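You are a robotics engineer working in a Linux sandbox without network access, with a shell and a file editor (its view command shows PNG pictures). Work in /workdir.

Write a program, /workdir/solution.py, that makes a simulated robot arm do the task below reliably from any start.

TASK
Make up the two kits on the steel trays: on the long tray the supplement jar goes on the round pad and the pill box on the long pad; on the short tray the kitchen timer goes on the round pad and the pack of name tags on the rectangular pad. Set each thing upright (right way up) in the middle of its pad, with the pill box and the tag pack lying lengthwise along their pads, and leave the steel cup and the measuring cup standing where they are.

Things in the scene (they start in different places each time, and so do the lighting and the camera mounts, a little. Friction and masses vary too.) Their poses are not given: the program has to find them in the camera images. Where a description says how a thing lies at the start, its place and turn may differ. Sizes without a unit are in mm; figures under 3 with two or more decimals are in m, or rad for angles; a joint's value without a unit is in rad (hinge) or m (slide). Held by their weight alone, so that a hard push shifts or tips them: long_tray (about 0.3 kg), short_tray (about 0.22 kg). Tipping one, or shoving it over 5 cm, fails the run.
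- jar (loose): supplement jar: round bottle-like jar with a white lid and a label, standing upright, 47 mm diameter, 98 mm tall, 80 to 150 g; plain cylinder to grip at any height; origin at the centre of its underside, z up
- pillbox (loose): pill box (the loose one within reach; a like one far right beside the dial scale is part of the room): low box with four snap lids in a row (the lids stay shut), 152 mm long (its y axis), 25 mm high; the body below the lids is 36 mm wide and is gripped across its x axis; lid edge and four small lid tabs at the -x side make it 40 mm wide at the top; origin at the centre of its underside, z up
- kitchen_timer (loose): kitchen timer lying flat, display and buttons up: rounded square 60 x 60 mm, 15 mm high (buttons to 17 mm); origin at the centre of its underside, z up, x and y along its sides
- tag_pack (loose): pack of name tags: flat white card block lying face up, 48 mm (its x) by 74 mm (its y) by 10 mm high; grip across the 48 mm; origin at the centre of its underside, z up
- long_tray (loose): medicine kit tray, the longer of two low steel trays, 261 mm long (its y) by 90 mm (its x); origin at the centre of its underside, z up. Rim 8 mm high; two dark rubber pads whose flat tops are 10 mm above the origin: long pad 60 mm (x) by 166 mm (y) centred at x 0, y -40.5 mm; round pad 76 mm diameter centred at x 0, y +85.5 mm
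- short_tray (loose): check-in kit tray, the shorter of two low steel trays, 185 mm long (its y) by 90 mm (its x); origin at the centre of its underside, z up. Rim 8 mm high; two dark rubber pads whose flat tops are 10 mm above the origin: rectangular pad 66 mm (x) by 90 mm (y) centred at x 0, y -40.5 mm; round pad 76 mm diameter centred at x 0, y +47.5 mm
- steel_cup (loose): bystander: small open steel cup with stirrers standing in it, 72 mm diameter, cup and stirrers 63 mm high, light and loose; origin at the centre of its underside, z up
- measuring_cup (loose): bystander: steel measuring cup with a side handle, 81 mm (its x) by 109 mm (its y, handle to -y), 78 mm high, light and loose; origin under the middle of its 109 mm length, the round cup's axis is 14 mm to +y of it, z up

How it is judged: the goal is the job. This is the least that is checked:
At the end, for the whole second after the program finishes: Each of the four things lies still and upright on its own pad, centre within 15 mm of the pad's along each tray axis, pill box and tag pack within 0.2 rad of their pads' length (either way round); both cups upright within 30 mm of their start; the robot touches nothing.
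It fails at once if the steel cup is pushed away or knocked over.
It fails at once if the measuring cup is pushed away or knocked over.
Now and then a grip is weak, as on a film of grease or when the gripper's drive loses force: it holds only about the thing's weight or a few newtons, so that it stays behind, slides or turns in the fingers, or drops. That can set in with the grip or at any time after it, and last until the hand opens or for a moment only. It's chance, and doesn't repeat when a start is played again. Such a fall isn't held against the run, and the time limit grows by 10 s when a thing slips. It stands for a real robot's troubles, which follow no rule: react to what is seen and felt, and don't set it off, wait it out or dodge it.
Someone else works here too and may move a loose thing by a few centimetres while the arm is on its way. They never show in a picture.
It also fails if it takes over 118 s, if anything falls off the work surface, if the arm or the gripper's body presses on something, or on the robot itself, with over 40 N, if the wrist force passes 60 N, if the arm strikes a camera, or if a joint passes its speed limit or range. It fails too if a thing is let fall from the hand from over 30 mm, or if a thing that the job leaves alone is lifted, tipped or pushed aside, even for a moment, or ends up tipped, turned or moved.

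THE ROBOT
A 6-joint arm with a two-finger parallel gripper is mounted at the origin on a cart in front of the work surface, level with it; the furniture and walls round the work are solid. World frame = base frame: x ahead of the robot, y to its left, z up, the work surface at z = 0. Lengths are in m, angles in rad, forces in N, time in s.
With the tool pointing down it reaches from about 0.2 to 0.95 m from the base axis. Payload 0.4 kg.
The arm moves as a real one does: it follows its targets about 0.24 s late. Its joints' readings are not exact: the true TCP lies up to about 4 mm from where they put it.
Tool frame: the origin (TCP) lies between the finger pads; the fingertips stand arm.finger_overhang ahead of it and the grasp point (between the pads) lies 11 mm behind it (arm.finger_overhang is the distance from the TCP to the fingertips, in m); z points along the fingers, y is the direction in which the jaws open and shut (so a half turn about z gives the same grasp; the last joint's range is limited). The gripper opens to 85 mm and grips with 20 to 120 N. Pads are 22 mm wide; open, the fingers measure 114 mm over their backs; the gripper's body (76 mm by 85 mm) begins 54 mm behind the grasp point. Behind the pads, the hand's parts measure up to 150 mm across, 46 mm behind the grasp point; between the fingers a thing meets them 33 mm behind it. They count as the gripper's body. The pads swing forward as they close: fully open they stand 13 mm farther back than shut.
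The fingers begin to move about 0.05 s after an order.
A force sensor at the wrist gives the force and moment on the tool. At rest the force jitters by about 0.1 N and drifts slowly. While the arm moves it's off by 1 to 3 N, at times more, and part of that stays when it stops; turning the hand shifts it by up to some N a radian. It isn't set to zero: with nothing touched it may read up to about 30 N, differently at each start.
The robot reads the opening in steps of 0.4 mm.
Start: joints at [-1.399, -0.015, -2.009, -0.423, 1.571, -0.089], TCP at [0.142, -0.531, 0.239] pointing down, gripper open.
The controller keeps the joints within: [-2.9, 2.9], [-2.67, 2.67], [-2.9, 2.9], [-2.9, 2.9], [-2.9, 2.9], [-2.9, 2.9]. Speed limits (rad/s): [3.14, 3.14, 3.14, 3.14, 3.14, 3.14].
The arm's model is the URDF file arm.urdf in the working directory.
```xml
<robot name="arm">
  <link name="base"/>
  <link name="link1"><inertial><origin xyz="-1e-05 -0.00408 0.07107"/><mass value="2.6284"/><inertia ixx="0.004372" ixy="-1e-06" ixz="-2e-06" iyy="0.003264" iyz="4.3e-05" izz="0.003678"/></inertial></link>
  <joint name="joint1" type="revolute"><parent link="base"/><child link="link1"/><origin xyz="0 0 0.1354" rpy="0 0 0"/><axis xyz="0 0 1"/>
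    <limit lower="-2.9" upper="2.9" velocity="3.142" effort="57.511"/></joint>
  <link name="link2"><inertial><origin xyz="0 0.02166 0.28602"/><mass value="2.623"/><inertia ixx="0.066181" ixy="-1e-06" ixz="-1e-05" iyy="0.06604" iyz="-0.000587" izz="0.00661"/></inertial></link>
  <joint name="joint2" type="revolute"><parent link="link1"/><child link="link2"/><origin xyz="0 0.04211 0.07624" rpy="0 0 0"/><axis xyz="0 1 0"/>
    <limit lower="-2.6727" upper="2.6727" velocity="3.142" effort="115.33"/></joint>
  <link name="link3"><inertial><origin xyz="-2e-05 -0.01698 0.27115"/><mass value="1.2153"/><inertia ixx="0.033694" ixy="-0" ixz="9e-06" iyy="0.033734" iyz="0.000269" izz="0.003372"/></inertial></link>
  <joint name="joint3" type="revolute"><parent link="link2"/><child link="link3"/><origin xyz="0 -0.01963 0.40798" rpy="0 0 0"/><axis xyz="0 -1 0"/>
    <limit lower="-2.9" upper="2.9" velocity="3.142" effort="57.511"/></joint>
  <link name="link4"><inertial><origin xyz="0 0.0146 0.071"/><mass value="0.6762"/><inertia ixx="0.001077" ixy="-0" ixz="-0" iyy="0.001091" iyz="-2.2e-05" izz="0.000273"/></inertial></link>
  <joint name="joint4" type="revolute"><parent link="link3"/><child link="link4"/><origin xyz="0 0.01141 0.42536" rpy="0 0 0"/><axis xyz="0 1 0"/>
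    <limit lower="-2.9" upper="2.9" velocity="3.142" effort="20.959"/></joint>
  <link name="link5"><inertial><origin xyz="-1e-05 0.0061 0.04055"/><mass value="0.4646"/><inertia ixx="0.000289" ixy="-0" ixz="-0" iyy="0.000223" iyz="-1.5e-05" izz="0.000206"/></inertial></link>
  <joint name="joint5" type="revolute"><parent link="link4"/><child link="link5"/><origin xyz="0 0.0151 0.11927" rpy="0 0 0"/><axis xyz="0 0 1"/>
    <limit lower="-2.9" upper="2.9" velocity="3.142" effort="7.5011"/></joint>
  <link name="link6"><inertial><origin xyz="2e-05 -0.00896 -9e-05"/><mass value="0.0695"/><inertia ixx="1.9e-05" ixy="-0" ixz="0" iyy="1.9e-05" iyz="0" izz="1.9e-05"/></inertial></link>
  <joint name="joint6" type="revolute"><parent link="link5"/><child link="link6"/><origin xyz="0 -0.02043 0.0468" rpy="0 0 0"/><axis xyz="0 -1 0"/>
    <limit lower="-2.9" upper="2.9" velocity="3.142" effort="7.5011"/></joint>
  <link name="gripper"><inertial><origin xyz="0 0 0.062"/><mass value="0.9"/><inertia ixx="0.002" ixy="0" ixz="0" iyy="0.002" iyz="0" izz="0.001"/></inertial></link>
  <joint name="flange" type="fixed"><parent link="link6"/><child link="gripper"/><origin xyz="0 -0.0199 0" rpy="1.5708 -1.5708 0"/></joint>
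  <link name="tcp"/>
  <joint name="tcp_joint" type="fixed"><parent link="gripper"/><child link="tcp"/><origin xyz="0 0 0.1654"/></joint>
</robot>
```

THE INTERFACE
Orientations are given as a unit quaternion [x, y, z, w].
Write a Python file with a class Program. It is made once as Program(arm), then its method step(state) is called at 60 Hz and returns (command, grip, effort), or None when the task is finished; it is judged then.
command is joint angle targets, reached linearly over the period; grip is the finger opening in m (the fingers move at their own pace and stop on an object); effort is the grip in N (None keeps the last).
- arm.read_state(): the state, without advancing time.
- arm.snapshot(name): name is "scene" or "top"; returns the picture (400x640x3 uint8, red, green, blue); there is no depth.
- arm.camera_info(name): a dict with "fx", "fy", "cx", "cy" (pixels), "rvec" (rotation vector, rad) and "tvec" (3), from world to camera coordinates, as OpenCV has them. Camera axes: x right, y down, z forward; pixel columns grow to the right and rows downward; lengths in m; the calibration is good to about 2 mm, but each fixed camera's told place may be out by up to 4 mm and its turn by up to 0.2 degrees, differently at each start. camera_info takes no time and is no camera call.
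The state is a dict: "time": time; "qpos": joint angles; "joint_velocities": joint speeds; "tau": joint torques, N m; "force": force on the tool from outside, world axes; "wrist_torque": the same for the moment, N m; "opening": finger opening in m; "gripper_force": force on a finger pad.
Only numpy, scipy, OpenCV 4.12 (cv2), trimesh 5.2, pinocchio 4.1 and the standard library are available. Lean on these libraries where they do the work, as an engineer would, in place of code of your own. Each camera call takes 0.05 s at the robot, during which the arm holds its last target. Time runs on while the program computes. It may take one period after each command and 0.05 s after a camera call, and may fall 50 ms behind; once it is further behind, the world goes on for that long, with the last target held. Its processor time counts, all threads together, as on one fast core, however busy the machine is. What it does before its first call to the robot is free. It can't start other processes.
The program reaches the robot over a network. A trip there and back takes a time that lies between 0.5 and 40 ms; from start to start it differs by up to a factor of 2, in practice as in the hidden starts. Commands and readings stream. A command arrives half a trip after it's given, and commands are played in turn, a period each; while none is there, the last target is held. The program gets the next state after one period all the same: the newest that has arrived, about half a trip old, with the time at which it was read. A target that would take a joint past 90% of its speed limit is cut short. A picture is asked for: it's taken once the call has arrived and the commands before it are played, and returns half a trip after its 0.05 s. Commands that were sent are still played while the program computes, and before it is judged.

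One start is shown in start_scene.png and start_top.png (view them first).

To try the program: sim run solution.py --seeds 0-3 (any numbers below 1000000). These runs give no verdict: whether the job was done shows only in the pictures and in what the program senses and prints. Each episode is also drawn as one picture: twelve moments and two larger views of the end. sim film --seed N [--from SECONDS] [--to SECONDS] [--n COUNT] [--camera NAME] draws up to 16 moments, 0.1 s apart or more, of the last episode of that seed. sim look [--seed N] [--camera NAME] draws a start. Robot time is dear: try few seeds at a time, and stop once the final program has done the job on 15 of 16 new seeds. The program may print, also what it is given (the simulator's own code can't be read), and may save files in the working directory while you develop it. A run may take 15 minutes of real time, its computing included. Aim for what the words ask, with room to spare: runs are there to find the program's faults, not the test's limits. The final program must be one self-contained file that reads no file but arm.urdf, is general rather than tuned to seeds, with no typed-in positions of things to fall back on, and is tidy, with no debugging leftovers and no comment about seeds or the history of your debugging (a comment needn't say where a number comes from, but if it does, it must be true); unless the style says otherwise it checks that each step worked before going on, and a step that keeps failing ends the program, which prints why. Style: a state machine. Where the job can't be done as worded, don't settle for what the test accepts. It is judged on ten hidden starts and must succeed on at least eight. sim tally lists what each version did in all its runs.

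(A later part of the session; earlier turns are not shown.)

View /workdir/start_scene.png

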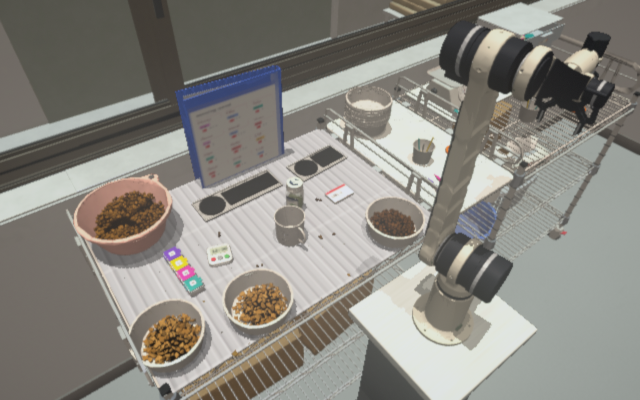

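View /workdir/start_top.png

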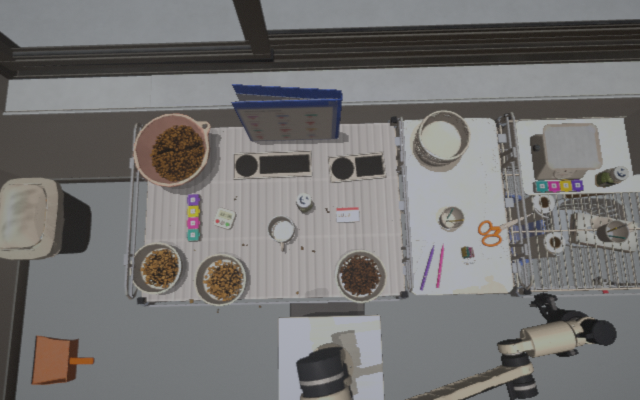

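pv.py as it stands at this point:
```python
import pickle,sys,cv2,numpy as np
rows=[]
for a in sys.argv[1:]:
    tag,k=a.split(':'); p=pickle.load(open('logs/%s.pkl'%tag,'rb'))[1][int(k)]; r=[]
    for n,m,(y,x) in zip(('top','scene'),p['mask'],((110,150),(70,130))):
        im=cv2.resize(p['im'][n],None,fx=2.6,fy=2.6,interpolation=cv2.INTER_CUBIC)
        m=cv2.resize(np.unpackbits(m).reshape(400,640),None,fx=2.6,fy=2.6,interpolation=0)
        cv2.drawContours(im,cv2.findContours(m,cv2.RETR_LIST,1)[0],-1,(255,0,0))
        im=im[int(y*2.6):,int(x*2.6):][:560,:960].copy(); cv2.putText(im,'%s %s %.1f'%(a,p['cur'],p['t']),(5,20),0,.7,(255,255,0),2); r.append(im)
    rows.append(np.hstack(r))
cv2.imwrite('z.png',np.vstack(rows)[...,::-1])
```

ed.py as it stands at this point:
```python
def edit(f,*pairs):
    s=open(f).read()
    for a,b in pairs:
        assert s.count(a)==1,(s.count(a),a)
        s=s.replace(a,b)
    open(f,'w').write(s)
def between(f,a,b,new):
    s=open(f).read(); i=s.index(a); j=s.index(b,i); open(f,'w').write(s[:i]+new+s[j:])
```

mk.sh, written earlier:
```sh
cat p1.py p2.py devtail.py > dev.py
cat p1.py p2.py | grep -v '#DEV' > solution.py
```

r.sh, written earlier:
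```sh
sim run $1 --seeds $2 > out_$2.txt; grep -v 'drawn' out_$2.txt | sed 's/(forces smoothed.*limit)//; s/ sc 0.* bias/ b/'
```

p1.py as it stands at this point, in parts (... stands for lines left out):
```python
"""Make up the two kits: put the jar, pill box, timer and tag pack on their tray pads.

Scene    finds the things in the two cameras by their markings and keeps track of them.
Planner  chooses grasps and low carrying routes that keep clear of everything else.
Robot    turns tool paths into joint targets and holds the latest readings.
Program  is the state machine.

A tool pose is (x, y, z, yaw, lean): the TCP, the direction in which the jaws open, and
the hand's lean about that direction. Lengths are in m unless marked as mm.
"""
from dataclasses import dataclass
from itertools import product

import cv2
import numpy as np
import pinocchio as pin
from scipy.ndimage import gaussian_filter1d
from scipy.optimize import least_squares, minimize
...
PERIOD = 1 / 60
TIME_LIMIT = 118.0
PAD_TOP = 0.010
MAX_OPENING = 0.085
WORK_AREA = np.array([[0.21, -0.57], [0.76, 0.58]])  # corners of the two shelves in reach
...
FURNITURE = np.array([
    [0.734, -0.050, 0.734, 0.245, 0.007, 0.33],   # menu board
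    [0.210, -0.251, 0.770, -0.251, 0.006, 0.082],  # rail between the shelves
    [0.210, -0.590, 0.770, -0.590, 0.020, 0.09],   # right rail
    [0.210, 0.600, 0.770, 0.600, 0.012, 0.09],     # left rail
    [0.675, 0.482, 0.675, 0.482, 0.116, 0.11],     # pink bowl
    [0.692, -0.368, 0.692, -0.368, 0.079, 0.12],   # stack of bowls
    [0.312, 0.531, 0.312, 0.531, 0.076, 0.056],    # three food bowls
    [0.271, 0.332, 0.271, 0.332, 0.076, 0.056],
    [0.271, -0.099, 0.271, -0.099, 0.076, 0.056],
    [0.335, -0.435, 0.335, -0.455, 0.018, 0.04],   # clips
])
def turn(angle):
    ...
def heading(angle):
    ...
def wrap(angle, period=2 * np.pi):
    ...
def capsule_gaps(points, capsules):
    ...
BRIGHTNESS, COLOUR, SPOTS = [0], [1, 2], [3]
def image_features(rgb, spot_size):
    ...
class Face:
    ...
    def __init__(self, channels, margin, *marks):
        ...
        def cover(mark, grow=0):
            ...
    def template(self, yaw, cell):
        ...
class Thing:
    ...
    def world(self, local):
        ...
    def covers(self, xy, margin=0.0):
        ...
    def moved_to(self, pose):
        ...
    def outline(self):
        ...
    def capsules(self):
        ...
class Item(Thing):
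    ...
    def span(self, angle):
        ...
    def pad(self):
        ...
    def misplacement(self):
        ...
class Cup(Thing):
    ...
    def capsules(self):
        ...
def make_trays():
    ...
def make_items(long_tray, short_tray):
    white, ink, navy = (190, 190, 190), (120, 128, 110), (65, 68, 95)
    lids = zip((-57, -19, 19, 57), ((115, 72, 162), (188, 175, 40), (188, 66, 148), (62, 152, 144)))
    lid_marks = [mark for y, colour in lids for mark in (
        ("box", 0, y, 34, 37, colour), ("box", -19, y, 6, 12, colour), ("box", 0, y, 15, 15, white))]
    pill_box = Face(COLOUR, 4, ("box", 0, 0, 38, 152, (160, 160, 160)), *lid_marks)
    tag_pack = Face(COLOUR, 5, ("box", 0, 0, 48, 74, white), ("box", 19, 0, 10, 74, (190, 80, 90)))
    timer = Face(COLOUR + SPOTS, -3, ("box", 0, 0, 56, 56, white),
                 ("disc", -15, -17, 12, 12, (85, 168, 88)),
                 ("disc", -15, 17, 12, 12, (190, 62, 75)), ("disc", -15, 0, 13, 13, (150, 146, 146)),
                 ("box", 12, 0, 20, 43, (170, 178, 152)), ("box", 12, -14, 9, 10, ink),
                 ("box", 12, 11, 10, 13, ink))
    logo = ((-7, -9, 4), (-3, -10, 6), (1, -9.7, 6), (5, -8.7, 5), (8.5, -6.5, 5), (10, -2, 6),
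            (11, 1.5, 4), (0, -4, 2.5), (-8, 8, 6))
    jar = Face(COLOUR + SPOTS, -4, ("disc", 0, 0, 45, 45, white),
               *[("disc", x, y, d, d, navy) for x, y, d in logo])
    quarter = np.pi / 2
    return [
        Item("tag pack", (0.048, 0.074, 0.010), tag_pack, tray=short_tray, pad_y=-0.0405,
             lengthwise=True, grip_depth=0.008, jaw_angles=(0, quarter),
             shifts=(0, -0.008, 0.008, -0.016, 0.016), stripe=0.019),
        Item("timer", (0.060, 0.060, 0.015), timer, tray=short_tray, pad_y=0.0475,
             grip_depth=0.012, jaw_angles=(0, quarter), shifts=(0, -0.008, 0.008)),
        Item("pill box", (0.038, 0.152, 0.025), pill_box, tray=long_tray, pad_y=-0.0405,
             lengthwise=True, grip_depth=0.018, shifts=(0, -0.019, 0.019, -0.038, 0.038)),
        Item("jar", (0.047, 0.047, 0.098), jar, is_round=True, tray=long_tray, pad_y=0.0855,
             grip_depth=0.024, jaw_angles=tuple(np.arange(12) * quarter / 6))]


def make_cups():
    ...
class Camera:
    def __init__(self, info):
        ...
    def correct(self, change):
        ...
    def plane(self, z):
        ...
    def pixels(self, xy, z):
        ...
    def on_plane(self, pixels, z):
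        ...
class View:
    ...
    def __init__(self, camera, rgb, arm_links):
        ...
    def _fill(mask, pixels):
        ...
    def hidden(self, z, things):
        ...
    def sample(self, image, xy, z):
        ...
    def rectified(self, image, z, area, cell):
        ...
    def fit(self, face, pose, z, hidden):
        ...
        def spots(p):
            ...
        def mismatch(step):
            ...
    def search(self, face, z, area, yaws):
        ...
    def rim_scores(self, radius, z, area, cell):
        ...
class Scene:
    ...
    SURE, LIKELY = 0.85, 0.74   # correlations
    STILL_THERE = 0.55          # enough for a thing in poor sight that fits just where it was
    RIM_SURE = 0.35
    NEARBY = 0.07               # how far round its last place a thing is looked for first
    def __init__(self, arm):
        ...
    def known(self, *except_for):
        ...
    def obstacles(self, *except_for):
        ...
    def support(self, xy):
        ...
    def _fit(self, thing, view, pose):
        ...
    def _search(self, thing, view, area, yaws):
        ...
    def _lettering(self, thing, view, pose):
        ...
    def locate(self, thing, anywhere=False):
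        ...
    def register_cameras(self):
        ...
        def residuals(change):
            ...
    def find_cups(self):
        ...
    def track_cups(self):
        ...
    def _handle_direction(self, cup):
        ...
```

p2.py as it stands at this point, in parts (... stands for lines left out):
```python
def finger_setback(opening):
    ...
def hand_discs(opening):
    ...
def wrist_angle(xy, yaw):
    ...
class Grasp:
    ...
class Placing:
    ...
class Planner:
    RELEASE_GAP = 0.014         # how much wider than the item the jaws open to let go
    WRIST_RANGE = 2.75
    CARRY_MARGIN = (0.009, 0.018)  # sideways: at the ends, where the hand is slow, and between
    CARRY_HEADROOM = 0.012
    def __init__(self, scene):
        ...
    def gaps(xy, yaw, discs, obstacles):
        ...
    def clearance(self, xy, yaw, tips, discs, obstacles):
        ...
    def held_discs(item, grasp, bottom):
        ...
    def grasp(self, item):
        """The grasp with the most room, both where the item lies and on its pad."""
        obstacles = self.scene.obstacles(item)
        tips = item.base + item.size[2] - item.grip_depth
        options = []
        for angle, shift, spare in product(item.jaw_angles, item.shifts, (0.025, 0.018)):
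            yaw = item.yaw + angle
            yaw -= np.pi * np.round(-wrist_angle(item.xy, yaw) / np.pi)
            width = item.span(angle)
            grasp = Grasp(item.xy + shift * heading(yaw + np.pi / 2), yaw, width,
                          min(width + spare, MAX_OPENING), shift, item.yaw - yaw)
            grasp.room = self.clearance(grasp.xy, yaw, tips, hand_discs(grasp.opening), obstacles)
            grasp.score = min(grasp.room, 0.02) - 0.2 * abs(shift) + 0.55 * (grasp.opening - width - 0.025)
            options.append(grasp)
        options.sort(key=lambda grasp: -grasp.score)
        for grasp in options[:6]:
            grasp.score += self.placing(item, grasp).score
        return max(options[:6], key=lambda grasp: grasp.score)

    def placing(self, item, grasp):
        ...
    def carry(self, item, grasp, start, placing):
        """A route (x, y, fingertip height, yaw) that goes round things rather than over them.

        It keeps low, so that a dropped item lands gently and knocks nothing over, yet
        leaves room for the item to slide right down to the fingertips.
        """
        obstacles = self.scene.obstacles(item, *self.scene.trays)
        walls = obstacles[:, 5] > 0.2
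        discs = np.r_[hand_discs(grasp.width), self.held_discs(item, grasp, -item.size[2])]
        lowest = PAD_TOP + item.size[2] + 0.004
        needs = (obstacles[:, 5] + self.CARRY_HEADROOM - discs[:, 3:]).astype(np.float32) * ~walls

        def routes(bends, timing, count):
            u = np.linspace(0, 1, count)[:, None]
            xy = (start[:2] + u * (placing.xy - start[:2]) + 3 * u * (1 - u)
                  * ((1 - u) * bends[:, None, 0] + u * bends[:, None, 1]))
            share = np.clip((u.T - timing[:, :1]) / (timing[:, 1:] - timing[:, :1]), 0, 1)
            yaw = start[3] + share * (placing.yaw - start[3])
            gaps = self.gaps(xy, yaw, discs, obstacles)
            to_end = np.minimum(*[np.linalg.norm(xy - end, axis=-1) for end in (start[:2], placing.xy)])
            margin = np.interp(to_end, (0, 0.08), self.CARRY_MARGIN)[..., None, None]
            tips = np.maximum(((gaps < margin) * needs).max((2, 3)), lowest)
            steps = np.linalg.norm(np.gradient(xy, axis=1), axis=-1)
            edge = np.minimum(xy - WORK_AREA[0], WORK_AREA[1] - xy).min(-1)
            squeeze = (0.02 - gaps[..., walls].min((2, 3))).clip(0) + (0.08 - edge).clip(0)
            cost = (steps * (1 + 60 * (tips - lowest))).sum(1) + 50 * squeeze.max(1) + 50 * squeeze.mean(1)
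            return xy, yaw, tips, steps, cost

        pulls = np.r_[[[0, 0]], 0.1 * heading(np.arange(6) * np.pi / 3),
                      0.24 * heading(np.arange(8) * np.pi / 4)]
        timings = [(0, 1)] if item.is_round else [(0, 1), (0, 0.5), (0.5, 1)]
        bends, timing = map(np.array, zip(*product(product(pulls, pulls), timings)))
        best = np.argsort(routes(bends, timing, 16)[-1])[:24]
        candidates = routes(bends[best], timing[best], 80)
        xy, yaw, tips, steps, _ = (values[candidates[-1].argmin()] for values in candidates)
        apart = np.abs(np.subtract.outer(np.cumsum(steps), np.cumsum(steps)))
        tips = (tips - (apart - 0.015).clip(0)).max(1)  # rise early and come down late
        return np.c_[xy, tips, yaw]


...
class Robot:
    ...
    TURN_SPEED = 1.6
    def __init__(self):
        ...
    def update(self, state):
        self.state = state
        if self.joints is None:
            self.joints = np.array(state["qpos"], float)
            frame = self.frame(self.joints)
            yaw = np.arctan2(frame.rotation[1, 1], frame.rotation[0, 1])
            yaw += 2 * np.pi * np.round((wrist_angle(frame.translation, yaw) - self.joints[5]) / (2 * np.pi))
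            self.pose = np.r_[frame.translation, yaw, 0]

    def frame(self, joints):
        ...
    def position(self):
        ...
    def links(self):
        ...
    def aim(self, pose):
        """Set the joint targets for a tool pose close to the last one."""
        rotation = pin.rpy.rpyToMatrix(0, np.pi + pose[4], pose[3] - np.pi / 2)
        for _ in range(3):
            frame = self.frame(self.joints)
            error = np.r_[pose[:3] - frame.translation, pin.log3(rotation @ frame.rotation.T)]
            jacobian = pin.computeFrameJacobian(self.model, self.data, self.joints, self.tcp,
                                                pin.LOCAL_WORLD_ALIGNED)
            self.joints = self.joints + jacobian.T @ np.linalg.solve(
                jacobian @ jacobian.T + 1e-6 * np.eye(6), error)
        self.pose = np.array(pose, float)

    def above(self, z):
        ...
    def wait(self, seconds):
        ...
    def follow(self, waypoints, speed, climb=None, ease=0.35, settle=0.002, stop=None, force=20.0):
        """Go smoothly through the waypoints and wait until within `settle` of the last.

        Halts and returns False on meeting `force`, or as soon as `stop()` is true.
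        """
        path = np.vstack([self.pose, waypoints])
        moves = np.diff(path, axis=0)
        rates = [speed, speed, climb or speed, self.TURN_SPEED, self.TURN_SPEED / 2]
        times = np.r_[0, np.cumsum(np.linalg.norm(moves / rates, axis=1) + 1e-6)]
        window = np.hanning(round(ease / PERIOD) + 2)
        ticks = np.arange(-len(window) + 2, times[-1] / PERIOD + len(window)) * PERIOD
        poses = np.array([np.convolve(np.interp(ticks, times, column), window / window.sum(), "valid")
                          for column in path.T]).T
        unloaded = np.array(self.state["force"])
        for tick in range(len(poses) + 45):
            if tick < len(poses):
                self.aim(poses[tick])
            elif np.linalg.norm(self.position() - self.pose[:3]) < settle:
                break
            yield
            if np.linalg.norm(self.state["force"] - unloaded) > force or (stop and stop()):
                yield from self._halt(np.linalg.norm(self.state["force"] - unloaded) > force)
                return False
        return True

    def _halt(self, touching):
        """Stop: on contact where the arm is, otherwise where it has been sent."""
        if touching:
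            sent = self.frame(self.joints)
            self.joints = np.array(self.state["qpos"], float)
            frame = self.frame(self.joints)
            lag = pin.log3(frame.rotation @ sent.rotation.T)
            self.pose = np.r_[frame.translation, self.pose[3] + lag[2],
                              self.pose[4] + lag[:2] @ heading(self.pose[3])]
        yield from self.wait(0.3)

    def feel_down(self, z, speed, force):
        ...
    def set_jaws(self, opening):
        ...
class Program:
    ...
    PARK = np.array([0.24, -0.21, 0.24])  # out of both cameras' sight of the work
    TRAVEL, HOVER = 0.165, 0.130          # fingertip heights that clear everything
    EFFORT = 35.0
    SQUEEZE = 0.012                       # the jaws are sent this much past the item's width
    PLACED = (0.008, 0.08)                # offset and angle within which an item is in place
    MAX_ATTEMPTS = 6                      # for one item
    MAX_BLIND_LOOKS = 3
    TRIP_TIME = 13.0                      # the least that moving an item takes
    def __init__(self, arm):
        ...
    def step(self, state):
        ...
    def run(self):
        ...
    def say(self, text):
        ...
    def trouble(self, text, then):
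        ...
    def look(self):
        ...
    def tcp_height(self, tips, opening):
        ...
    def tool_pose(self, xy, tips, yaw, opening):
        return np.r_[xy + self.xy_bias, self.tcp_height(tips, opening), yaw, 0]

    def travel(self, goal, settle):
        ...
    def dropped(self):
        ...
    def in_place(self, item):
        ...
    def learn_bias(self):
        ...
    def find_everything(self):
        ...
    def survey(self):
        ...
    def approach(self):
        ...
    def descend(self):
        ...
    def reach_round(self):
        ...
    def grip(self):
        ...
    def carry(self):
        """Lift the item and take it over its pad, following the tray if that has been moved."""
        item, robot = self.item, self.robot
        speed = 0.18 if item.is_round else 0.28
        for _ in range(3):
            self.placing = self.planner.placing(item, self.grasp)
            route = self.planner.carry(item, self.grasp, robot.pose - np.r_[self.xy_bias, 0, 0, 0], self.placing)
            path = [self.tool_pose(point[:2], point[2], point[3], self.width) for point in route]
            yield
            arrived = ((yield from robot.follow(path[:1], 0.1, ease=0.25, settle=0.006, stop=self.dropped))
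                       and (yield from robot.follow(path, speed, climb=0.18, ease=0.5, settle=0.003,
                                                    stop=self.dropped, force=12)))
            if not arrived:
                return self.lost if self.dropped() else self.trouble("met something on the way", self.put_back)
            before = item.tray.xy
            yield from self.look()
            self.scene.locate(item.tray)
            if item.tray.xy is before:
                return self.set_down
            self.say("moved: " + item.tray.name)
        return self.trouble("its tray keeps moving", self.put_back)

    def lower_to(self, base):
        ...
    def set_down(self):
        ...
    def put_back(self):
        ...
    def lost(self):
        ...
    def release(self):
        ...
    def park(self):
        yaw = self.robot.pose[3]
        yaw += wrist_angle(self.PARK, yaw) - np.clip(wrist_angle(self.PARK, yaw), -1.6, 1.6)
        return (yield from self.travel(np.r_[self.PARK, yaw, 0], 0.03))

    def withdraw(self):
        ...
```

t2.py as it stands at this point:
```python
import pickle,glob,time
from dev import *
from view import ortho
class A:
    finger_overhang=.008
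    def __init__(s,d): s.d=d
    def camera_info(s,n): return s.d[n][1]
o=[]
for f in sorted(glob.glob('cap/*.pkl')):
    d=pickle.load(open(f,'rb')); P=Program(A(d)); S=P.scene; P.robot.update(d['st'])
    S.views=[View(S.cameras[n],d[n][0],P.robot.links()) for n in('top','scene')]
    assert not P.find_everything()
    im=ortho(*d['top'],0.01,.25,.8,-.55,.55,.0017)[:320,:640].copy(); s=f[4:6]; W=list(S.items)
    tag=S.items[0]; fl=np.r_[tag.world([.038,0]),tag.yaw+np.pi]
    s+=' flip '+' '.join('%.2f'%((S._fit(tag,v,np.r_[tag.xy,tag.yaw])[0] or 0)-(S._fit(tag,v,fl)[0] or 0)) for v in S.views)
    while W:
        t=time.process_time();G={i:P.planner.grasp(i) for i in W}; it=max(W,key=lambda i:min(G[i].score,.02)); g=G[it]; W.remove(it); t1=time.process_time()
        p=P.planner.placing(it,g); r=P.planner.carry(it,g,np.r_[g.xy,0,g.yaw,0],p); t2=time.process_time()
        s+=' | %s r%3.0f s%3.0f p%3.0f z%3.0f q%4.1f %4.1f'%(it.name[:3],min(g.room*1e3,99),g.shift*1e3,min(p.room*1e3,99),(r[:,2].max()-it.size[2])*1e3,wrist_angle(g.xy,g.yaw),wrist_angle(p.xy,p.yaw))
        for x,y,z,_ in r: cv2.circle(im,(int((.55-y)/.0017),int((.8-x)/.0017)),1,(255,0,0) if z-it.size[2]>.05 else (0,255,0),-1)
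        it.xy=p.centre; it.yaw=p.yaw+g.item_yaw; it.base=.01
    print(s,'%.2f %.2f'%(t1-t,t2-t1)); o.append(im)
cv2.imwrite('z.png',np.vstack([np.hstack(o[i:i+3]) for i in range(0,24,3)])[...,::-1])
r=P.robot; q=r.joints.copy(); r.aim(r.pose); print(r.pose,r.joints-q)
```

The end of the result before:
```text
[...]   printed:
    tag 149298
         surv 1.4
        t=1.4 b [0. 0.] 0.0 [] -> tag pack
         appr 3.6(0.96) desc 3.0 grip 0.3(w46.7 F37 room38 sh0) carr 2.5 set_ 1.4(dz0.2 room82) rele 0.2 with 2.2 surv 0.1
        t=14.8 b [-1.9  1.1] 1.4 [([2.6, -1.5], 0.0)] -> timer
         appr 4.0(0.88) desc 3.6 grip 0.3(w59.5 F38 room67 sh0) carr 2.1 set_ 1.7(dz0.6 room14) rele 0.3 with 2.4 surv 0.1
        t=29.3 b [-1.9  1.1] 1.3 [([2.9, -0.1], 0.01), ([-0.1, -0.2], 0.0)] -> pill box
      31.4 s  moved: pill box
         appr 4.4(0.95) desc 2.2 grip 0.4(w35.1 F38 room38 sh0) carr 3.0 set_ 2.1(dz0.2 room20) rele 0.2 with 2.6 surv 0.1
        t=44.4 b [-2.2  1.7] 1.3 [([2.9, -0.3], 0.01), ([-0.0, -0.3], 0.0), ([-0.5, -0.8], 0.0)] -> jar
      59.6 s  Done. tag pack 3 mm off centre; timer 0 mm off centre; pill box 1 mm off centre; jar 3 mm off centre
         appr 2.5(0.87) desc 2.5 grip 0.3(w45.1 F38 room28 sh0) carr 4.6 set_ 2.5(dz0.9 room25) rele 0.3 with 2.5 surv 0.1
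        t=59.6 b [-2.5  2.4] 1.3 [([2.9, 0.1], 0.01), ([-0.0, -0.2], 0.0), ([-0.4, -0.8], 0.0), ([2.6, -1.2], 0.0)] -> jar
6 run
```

```bash
cd /workdir; cat > injtail.py <<'E'

_D = Program
class Program(_D):
    """dev only: lets go of things in mid-carry"""
    ONLY=('jar',); N=4
    def __init__(s,arm):
        super().__init__(arm); s.rng=np.random.default_rng(int(s.tag)); s.n=0; s.at=None; s.until=0
        s.scene.items.sort(key=lambda i:i.name not in s.ONLY); s.MAX_ATTEMPTS=9
    def step(s,st):
        r=super().step(st)
        if r is None: return r
        if s.cur=='carry' and s.item.name in s.ONLY and s.n<s.N and s.placing is not None:
            d=np.linalg.norm(s.robot.position()[:2]-s.placing.xy)
            if s.at is None: s.at=d*s.rng.uniform(.35,.8)
            if d<s.at:
                s.n+=1; s.at=-1; s.until=st['time']+.25; print('inject',st['time'],s.robot.position().round(3))
        elif s.cur!='carry': s.at=None; 
        if s.cur=='grip': s.placing=None
        if st['time']<s.until: return r[0],s.width+.004,r[2]
        return r
E
cat dev.py injtail.py > inj.py; sh r.sh inj.py 5-6
```

```text
seed 5: ran (17.77 s, 3.12 s of it while the program computed)
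  peaks : {'wrist_N': 3.93, 'joint_speed': 0.45}
  printed:
    tag 167705
         surv 1.7
        t=1.7 b [0. 0.] 0.0 [] -> jar
    inject 10.625 [0.576 0.173 0.118]
      11.6 s  jar: slipped out of the fingers
      16.5 s  Stopped: can't find the jar
         appr 3.7(0.92) desc 2.4 grip 0.3(w45.1 F40 room22 sh0) carr 3.2 lost 0.3 with 1.7 surv 3.2
        t=16.5 b [0. 0.] 0.0 [] -> jar
seed 6: ran (17.77 s, 3.14 s of it while the program computed)
  peaks : {'wrist_N': 3.08, 'joint_speed': 0.43}
  printed:
    tag 88019
         surv 1.6
        t=1.6 b [0. 0.] 0.0 [] -> jar
    inject 10.25 [0.583 0.108 0.118]
      11.2 s  jar: slipped out of the fingers
      16.5 s  Stopped: can't find the jar
         appr 3.2(0.82) desc 2.4 grip 0.4(w44.7 F39 room113 sh0) carr 3.3 lost 0.3 with 2.0 surv 3.2
        t=16.5 b [0. 0.] 0.0 [] -> jar
2 run
```

```bash
cd /workdir; python pv.py 167705:-1 88019:-1; cp logs/167705.pkl lying1.pkl; cp logs/88019.pkl lying2.pkl
```

View /workdir/z.png

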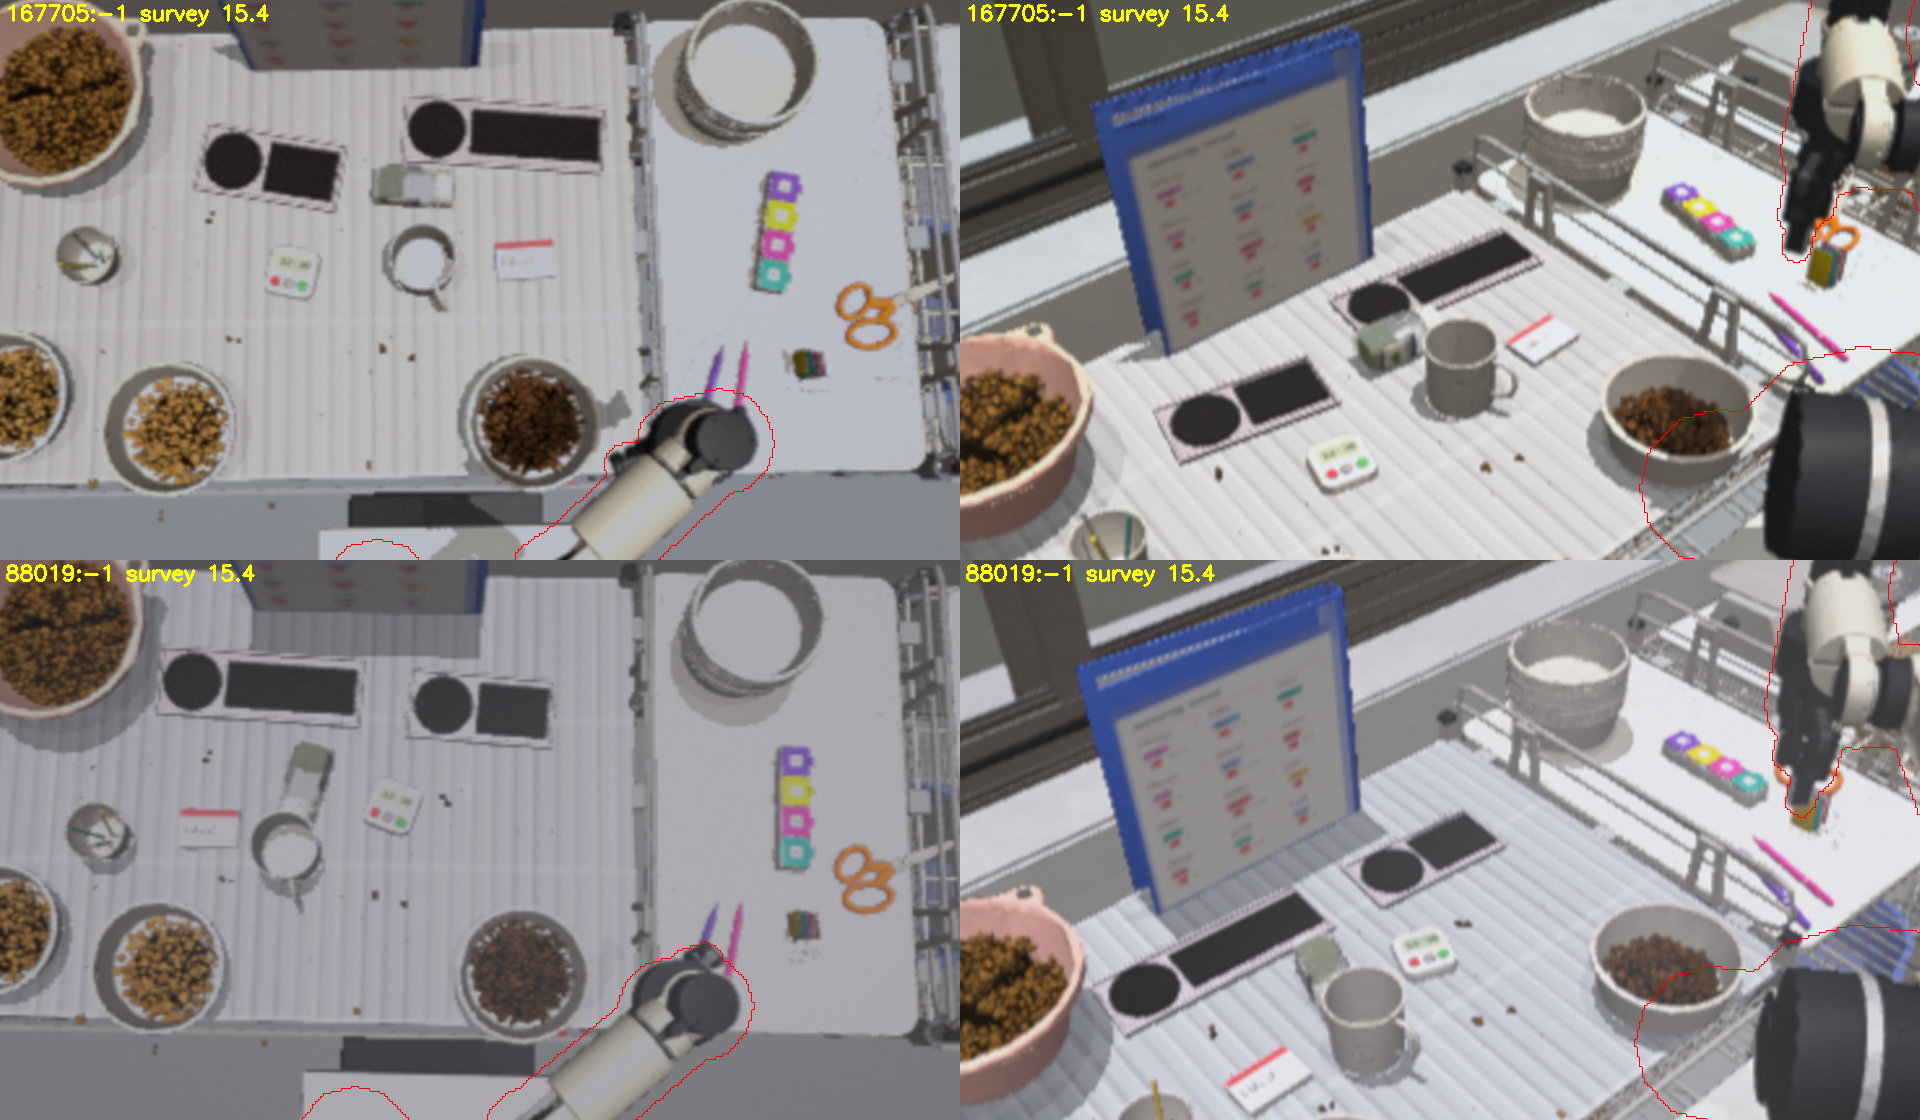

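```bash
cd /workdir; python - <<'E'
from ed import *
edit('p1.py',
("""A tool pose is (x, y, z, yaw, lean): the TCP, the direction in which the jaws open, and
the hand's lean about that direction. Lengths are in m unless marked as mm.""","""The hand always points down. A tool pose is (x, y, z, yaw): the TCP and the direction in
which the jaws open. Lengths are in m unless marked as mm."""),
("shifts=(0, -0.019, 0.019, -0.038, 0.038)","shifts=tuple(0.019 * np.arange(-3, 4))"),
("shifts=(0, -0.008, 0.008, -0.016, 0.016)","shifts=tuple(0.008 * np.arange(-3, 4))"),
)
edit('p2.py',
("(0.025, 0.018))","(0.025, 0.018, 0.013))"),
("self.pose = np.r_[frame.translation, yaw, 0]","self.pose = np.r_[frame.translation, yaw]"),
("np.pi + pose[4], pose","np.pi, pose"),
("self.TURN_SPEED, self.TURN_SPEED / 2]","self.TURN_SPEED]"),
("""            lag = pin.log3(frame.rotation @ sent.rotation.T)
            self.pose = np.r_[frame.translation, self.pose[3] + lag[2],
                              self.pose[4] + lag[:2] @ heading(self.pose[3])]
""","""            self.pose = np.r_[frame.translation, self.pose[3] + pin.log3(frame.rotation @ sent.rotation.T)[2]]
"""),
("self.tcp_height(tips, opening), yaw, 0]","self.tcp_height(tips, opening), yaw]"),
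("np.r_[self.xy_bias, 0, 0, 0]","np.r_[self.xy_bias, 0, 0]"),
("np.r_[self.PARK, yaw, 0]","np.r_[self.PARK, yaw]"),
("""        discs = np.r_[hand_discs(grasp.width), self.held_discs(item, grasp, -item.size[2])]
""","""        trays = np.vstack([tray.capsules() for tray in self.scene.trays])
        held = self.held_discs(item, grasp, -item.size[2])
        discs = np.r_[held, hand_discs(grasp.width)]
"""),
("""            cost = (steps * (1 + 60 * (tips - lowest))).sum(1) + 50 * squeeze.max(1) + 50 * squeeze.mean(1)
""","""            over_things = gaps[:, :, :len(held)].min((2, 3)) < 0.005
            over_trays = self.gaps(xy, yaw, held, trays).min((2, 3)) < 0.01
            risk = 60 * (tips - lowest) + 6 * over_things + (10 if item.is_round else 2) * over_trays
            cost = (steps * (1 + risk)).sum(1) + 50 * (squeeze.max(1) + squeeze.mean(1))
"""),
("""        leaves room for the item to slide right down to the fingertips.
""","""        leaves room for the item to slide right down to the fingertips. The jar shuns the
        trays most, as it topples when it lands on the edge of one.
"""),
)
E
sed -i 's/np.r_\[g.xy,0,g.yaw,0\]/np.r_[g.xy,0,g.yaw]/' t2.py; sh mk.sh; python t2.py | cut -c1-4,18- | awk 'NR%3==1'
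cat dev.py injtail.py | sed "s/ONLY=('jar',); N=4/ONLY=('tag pack','timer','pill box'); N=9/; s/s.n+=1;/s.n+=1; s.ONLY=tuple(x for x in s.ONLY if x!=s.item.name);/; s/uniform(.35,.8)/uniform(.15,.5)/" > inj.py; sh r.sh inj.py 9-11
```

View /workdir/z.png

```text
00 f00 | tag r 19 s  0 p 23 z 32 q-1.3 -1.2 | tim r 47 s  0 p 13 z 75 q-1.2 -1.1 | pil r 59 s  0 p 19 z 94 q-1.0 -1.8 | jar r 70 s  0 p 24 z 14 q-1.2 -1.2 0.02 0.01
03 f1 | tag r 19 s  0 p 72 z 14 q-0.4 -1.2 | tim r 62 s  0 p 13 z 14 q-0.9 -1.0 | pil r 20 s  0 p 47 z 94 q-0.8 -1.8 | jar r 26 s  0 p 24 z 14 q 0.6  0.7 0.02 0.01
06 f00 | tag r 19 s  0 p 50 z 20 q-1.0 -1.6 | tim r 40 s  0 p 18 z 14 q 0.7  1.6 | pil r 64 s  0 p 31 z110 q-0.7 -1.2 | jar r 99 s  0 p 24 z 14 q-1.1 -0.4 0.02 0.02
09 f01 | tag r 38 s  0 p 82 z 17 q 1.5  1.5 | tim r 66 s  0 p 13 z 14 q-1.2 -1.5 | pil r 24 s  0 p 20 z 14 q 0.6  1.7 | jar r 28 s  0 p 24 z 14 q-0.6  0.3 0.02 0.02
12 f0 | tag r 26 s  0 p 51 z 14 q-1.5 -1.3 | tim r 36 s  0 p 13 z 75 q-0.8 -1.2 | pil r 29 s 19 p 82 z 90 q 0.4 -1.8 | jar r 33 s  0 p 24 z 14 q-0.5 -0.0 0.02 0.02
15 f00 | tag r 35 s  0 p 31 z 14 q-1.0 -1.0 | jar r 89 s  0 p 68 z 14 q-0.1  0.2 | tim r 50 s  0 p 18 z 90 q 0.1 -0.9 | pil r 18 s-38 p 24 z 90 q 0.8 -1.7 0.01 0.08
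18 f00 | tim r 34 s  0 p 69 z 14 q-1.3 -1.1 | pil r 59 s  0 p 10 z 94 q-0.9 -1.6 | jar r 99 s  0 p 24 z 14 q-1.4 -1.7 | tag r 18 s  8 p -0 z 27 q 1.2  0.3 0.01 0.06
21 f | tag r 60 s  0 p 60 z 14 q 1.5  1.6 | tim r 20 s  0 p 11 z 14 q-0.7 -1.4 | pil r 78 s  0 p 44 z 94 q-0.9 -1.1 | jar r 50 s  0 p 24 z 14 q 0.5  1.3 0.02 0.02
[ 0.3057804  0.23859453 -2.88076724] [-0.0001061  -0.00131891 -0.00301795 -0.00572697  0.00028208 -0.00010651]
seed 9: ran (92.65 s, 2.36 s of it while the program computed)
  peaks : {'wrist_N': 13.26, 'joint_speed': 0.68}; upsets: ['pillbox was moved 22 mm at 39.8 s']
  printed:
    tag 208661
         surv 1.6
        t=1.6 b [0. 0.] 0.0 [] -> tag pack
    inject 10.9333 [0.595 0.093 0.033]
      11.9 s  tag pack: slipped out of the fingers
         appr 4.2(0.94) desc 3.0 grip 0.3(w46.7 F37 room44 sh0) carr 2.5 lost 0.3 with 2.5 surv 0.2
        t=14.6 b [0. 0.] 1.4 [] -> tag pack
         appr 3.2(0.93) desc 1.5 grip 0.3(w46.7 F37 room28 sh0) carr 1.5 set_ 1.4(dz0.3 room13) rele 0.2 with 2.6 surv 0.1
        t=25.4 b [-2.8 -0.5] 1.4 [([4.3, -3.6], 0.0)] -> timer
    inject 34.7917 [0.535 0.254 0.036]
      35.8 s  timer: slipped out of the fingers
         appr 3.4(0.95) desc 3.6 grip 0.3(w58.7 F38 room23 sh-8) carr 2.7 lost 0.3 with 2.4 surv 0.2
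        t=38.5 b [-2.8 -0.5] 1.6 [([4.4, -3.4], 0.01)] -> pill box
      40.3 s  moved: pill box
    inject 47.375 [ 0.537 -0.223  0.13 ]
      48.4 s  pill box: slipped out of the fingers
         appr 4.1(0.92) desc 2.2 grip 0.3(w35.1 F48 room73 sh0) carr 3.0 lost 0.3 with 1.4 surv 0.2
        t=50.0 b [-2.8 -0.5] 1.6 [([4.4, -3.6], 0.01)] -> jar
      51.2 s  moved: pill box
         appr 2.1(0.81) desc 2.4 grip 0.3(w45.1 F40 room80 sh0) carr 3.0 set_ 2.5(dz0.7 room44) rele 0.2 with 2.1 surv 0.1
        t=62.8 b [-2.6  0.5] 1.6 [([4.4, -3.4], 0.0), ([1.6, -2.6], 0.0)] -> pill box
         appr 2.6(0.87) desc 2.2 grip 0.3(w37.5 F34 room21 sh-38) carr 2.7 set_ 2.0(dz0.3 room16) rele 0.2 with 2.3 surv 0.1
        t=75.3 b [-3.9  2.1] 1.6 [([4.4, -3.5], 0.0), ([1.7, -0.5], 0.01), ([1.5, -1.9], 0.0)] -> timer
      77.7 s  moved: timer
      91.2 s  Done. tag pack 4 mm off centre; timer 1 mm off centre; pill box 2 mm off centre; jar 2 mm off centre
         appr 4.6(0.84) desc 3.6 grip 0.3(w60.2 F37 room12 sh-8) carr 2.4 set_ 1.7(dz-0.3 room16) rele 0.2 with 2.7 surv 0.1
        t=91.2 b [-3.6  2.5] 1.7 [([4.4, -3.5], 0.01), ([-1.0, -0.1], 0.0), ([1.8, -0.6], 0.01), ([1.7, -2.0], 0.0)] -> timer
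seed 10: ran (85.76 s, 4.83 s of it while the program computed)
  peaks : {'wrist_N': 12.83, 'joint_speed': 0.51}
  printed:
    tag 32656
         surv 1.6
        t=1.6 b [0. 0.] 0.0 [] -> tag pack
    inject 11.575 [0.628 0.087 0.033]
      12.6 s  tag pack: slipped out of the fingers
         appr 4.5(0.93) desc 3.0 grip 0.3(w46.7 F38 room34 sh0) carr 2.9 lost 0.3 with 2.2 surv 0.2
        t=15.0 b [0. 0.] 1.6 [] -> timer
    inject 23.7833 [ 0.577 -0.022  0.036]
      24.8 s  timer: slipped out of the fingers
         appr 2.8(0.90) desc 3.5 grip 0.3(w59.5 F38 room34 sh0) carr 2.8 lost 0.3 with 2.1 surv 0.1
        t=27.0 b [0. 0.] 1.5 [([-18.7, -3.8], 0.0)] -> timer
         appr 2.9(0.86) desc 1.6 grip 0.3(w59.5 F38 room82 sh0) carr 1.3 set_ 1.7(dz0.5 room10) rele 0.2 with 2.3 surv 0.1
        t=37.6 b [ 0.  -0.2] 1.5 [([0.9, -4.6], 0.0)] -> jar
      44.2 s  jar: slipped out of the fingers
         appr 2.5(0.89) desc 2.4 grip 0.3(w45.1 F40 room165 sh0) carr 1.0 lost 0.3 with 1.6 surv 0.1
        t=45.9 b [ 0.  -0.2] 1.5 [([1.1, -4.7], 0.0)] -> jar
         appr 2.5(0.86) desc 2.4 grip 0.3(w45.1 F40 room174 sh0) carr 2.5 set_ 2.4(dz0.8 room50) rele 0.2 with 2.4 surv 0.1
        t=58.9 b [0.1 1.1] 1.5 [([1.0, -4.5], 0.0), ([1.6, -1.9], 0.0)] -> pill box
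      66.0 s  pill box: slipped out of the fingers
         appr 3.3(0.95) desc 2.2 grip 0.3(w35.1 F39 room61 sh0) carr 0.9 lost 0.3 with 2.3 surv 0.1
        t=68.4 b [0.1 1.1] 1.5 [([0.9, -4.6], 0.0), ([1.7, -1.9], 0.0)] -> pill box
    inject 76.7917 [0.557 0.187 0.051]
      77.8 s  pill box: slipped out of the fingers
      84.3 s  Stopped: can't find the pill box
         appr 3.3(0.95) desc 2.2 grip 0.3(w35.1 F39 room61 sh0) carr 3.3 lost 0.3 with 2.0 surv 4.4
        t=84.3 b [0.1 1.1] 1.5 [([0.9, -4.7], 0.0), ([-5.0, 0.0], 0.0), ([1.9, -1.8], 0.0)] -> pill box
seed 11: stopped at 118.01 s: out of time (118.01 s, 2.73 s of it while the program computed)
  peaks : {'wrist_N': 14.47, 'joint_speed': 0.59}
  printed:
    tag 49929
         surv 1.6
        t=1.6 b [0. 0.] 0.0 [] -> tag pack
    inject 11.3583 [ 0.589 -0.049  0.032]
      12.4 s  tag pack: slipped out of the fingers
         appr 3.8(0.97) desc 3.0 grip 0.3(w46.7 F37 room60 sh0) carr 3.3 lost 0.3 with 2.0 surv 0.1
        t=14.5 b [0. 0.] 1.3 [] -> tag pack
         appr 2.9(0.95) desc 1.5 grip 0.3(w46.7 F37 room49 sh0) carr 1.4 set_ 1.4(dz0.4 room22) rele 0.2 with 2.1 surv 0.1
        t=24.5 b [ 2.9 -0.4] 1.3 [([-3.9, 0.2], 0.0)] -> timer
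    inject 35.3917 [0.562 0.046 0.036]
      36.4 s  timer: slipped out of the fingers
         appr 4.5(0.93) desc 3.5 grip 0.3(w59.5 F39 room20 sh0) carr 3.2 lost 0.3 with 2.1 surv 0.2
        t=38.7 b [ 2.9 -0.4] 1.8 [([-4.0, -0.1], 0.0)] -> jar
      40.2 s  moved: timer
         appr 2.3(0.94) desc 2.4 grip 0.3(w44.7 F39 room64 sh0) carr 3.2 set_ 2.4(dz0.8 room44) rele 0.2 with 2.4 surv 0.1
        t=52.2 b [3.1 2.5] 1.8 [([-3.8, 0.2], 0.0), ([1.5, -3.7], 0.0)] -> pill box
    inject 60.5667 [ 0.614 -0.082  0.069]
      61.6 s  pill box: slipped out of the fingers
         appr 2.8(0.91) desc 2.2 grip 0.4(w35.1 F55 room67 sh0) carr 3.8 lost 0.3 with 1.9 surv 1.0
        t=64.4 b [3.1 2.5] 1.8 [([1.2, -3.9], 0.0)] -> tag pack
      66.0 s  moved: tag pack, timer
      73.4 s  tag pack: the fingers can't get down round it
         appr 3.9(0.95) desc 5.1 with 2.2 surv 0.1
        t=75.7 b [3.1 2.5] 1.8 [([1.5, -3.5], 0.0)] -> tag pack
      77.2 s  moved: tag pack
      84.5 s  tag pack: the fingers can't get down round it
         appr 3.8(0.95) desc 5.0 with 2.2 surv 0.1
        t=86.8 b [3.1 2.5] 1.8 [([1.4, -3.4], 0.0)] -> tag pack
      88.3 s  moved: tag pack
      95.4 s  tag pack: the fingers can't get down round it
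         appr 3.8(0.95) desc 4.9 with 2.2 surv 0.1
        t=97.7 b [3.1 2.5] 1.8 [([1.3, -3.5], 0.0)] -> tag pack
      99.2 s  moved: tag pack
     106.3 s  tag pack: the fingers can't get down round it
         appr 3.8(0.94) desc 4.8 with 2.2 surv 0.1
        t=108.6 b [3.1 2.5] 1.8 [([1.2, -3.3], 0.0)] -> tag pack
     110.2 s  moved: tag pack
     117.2 s  tag pack: the fingers can't get down round it
3 run
```

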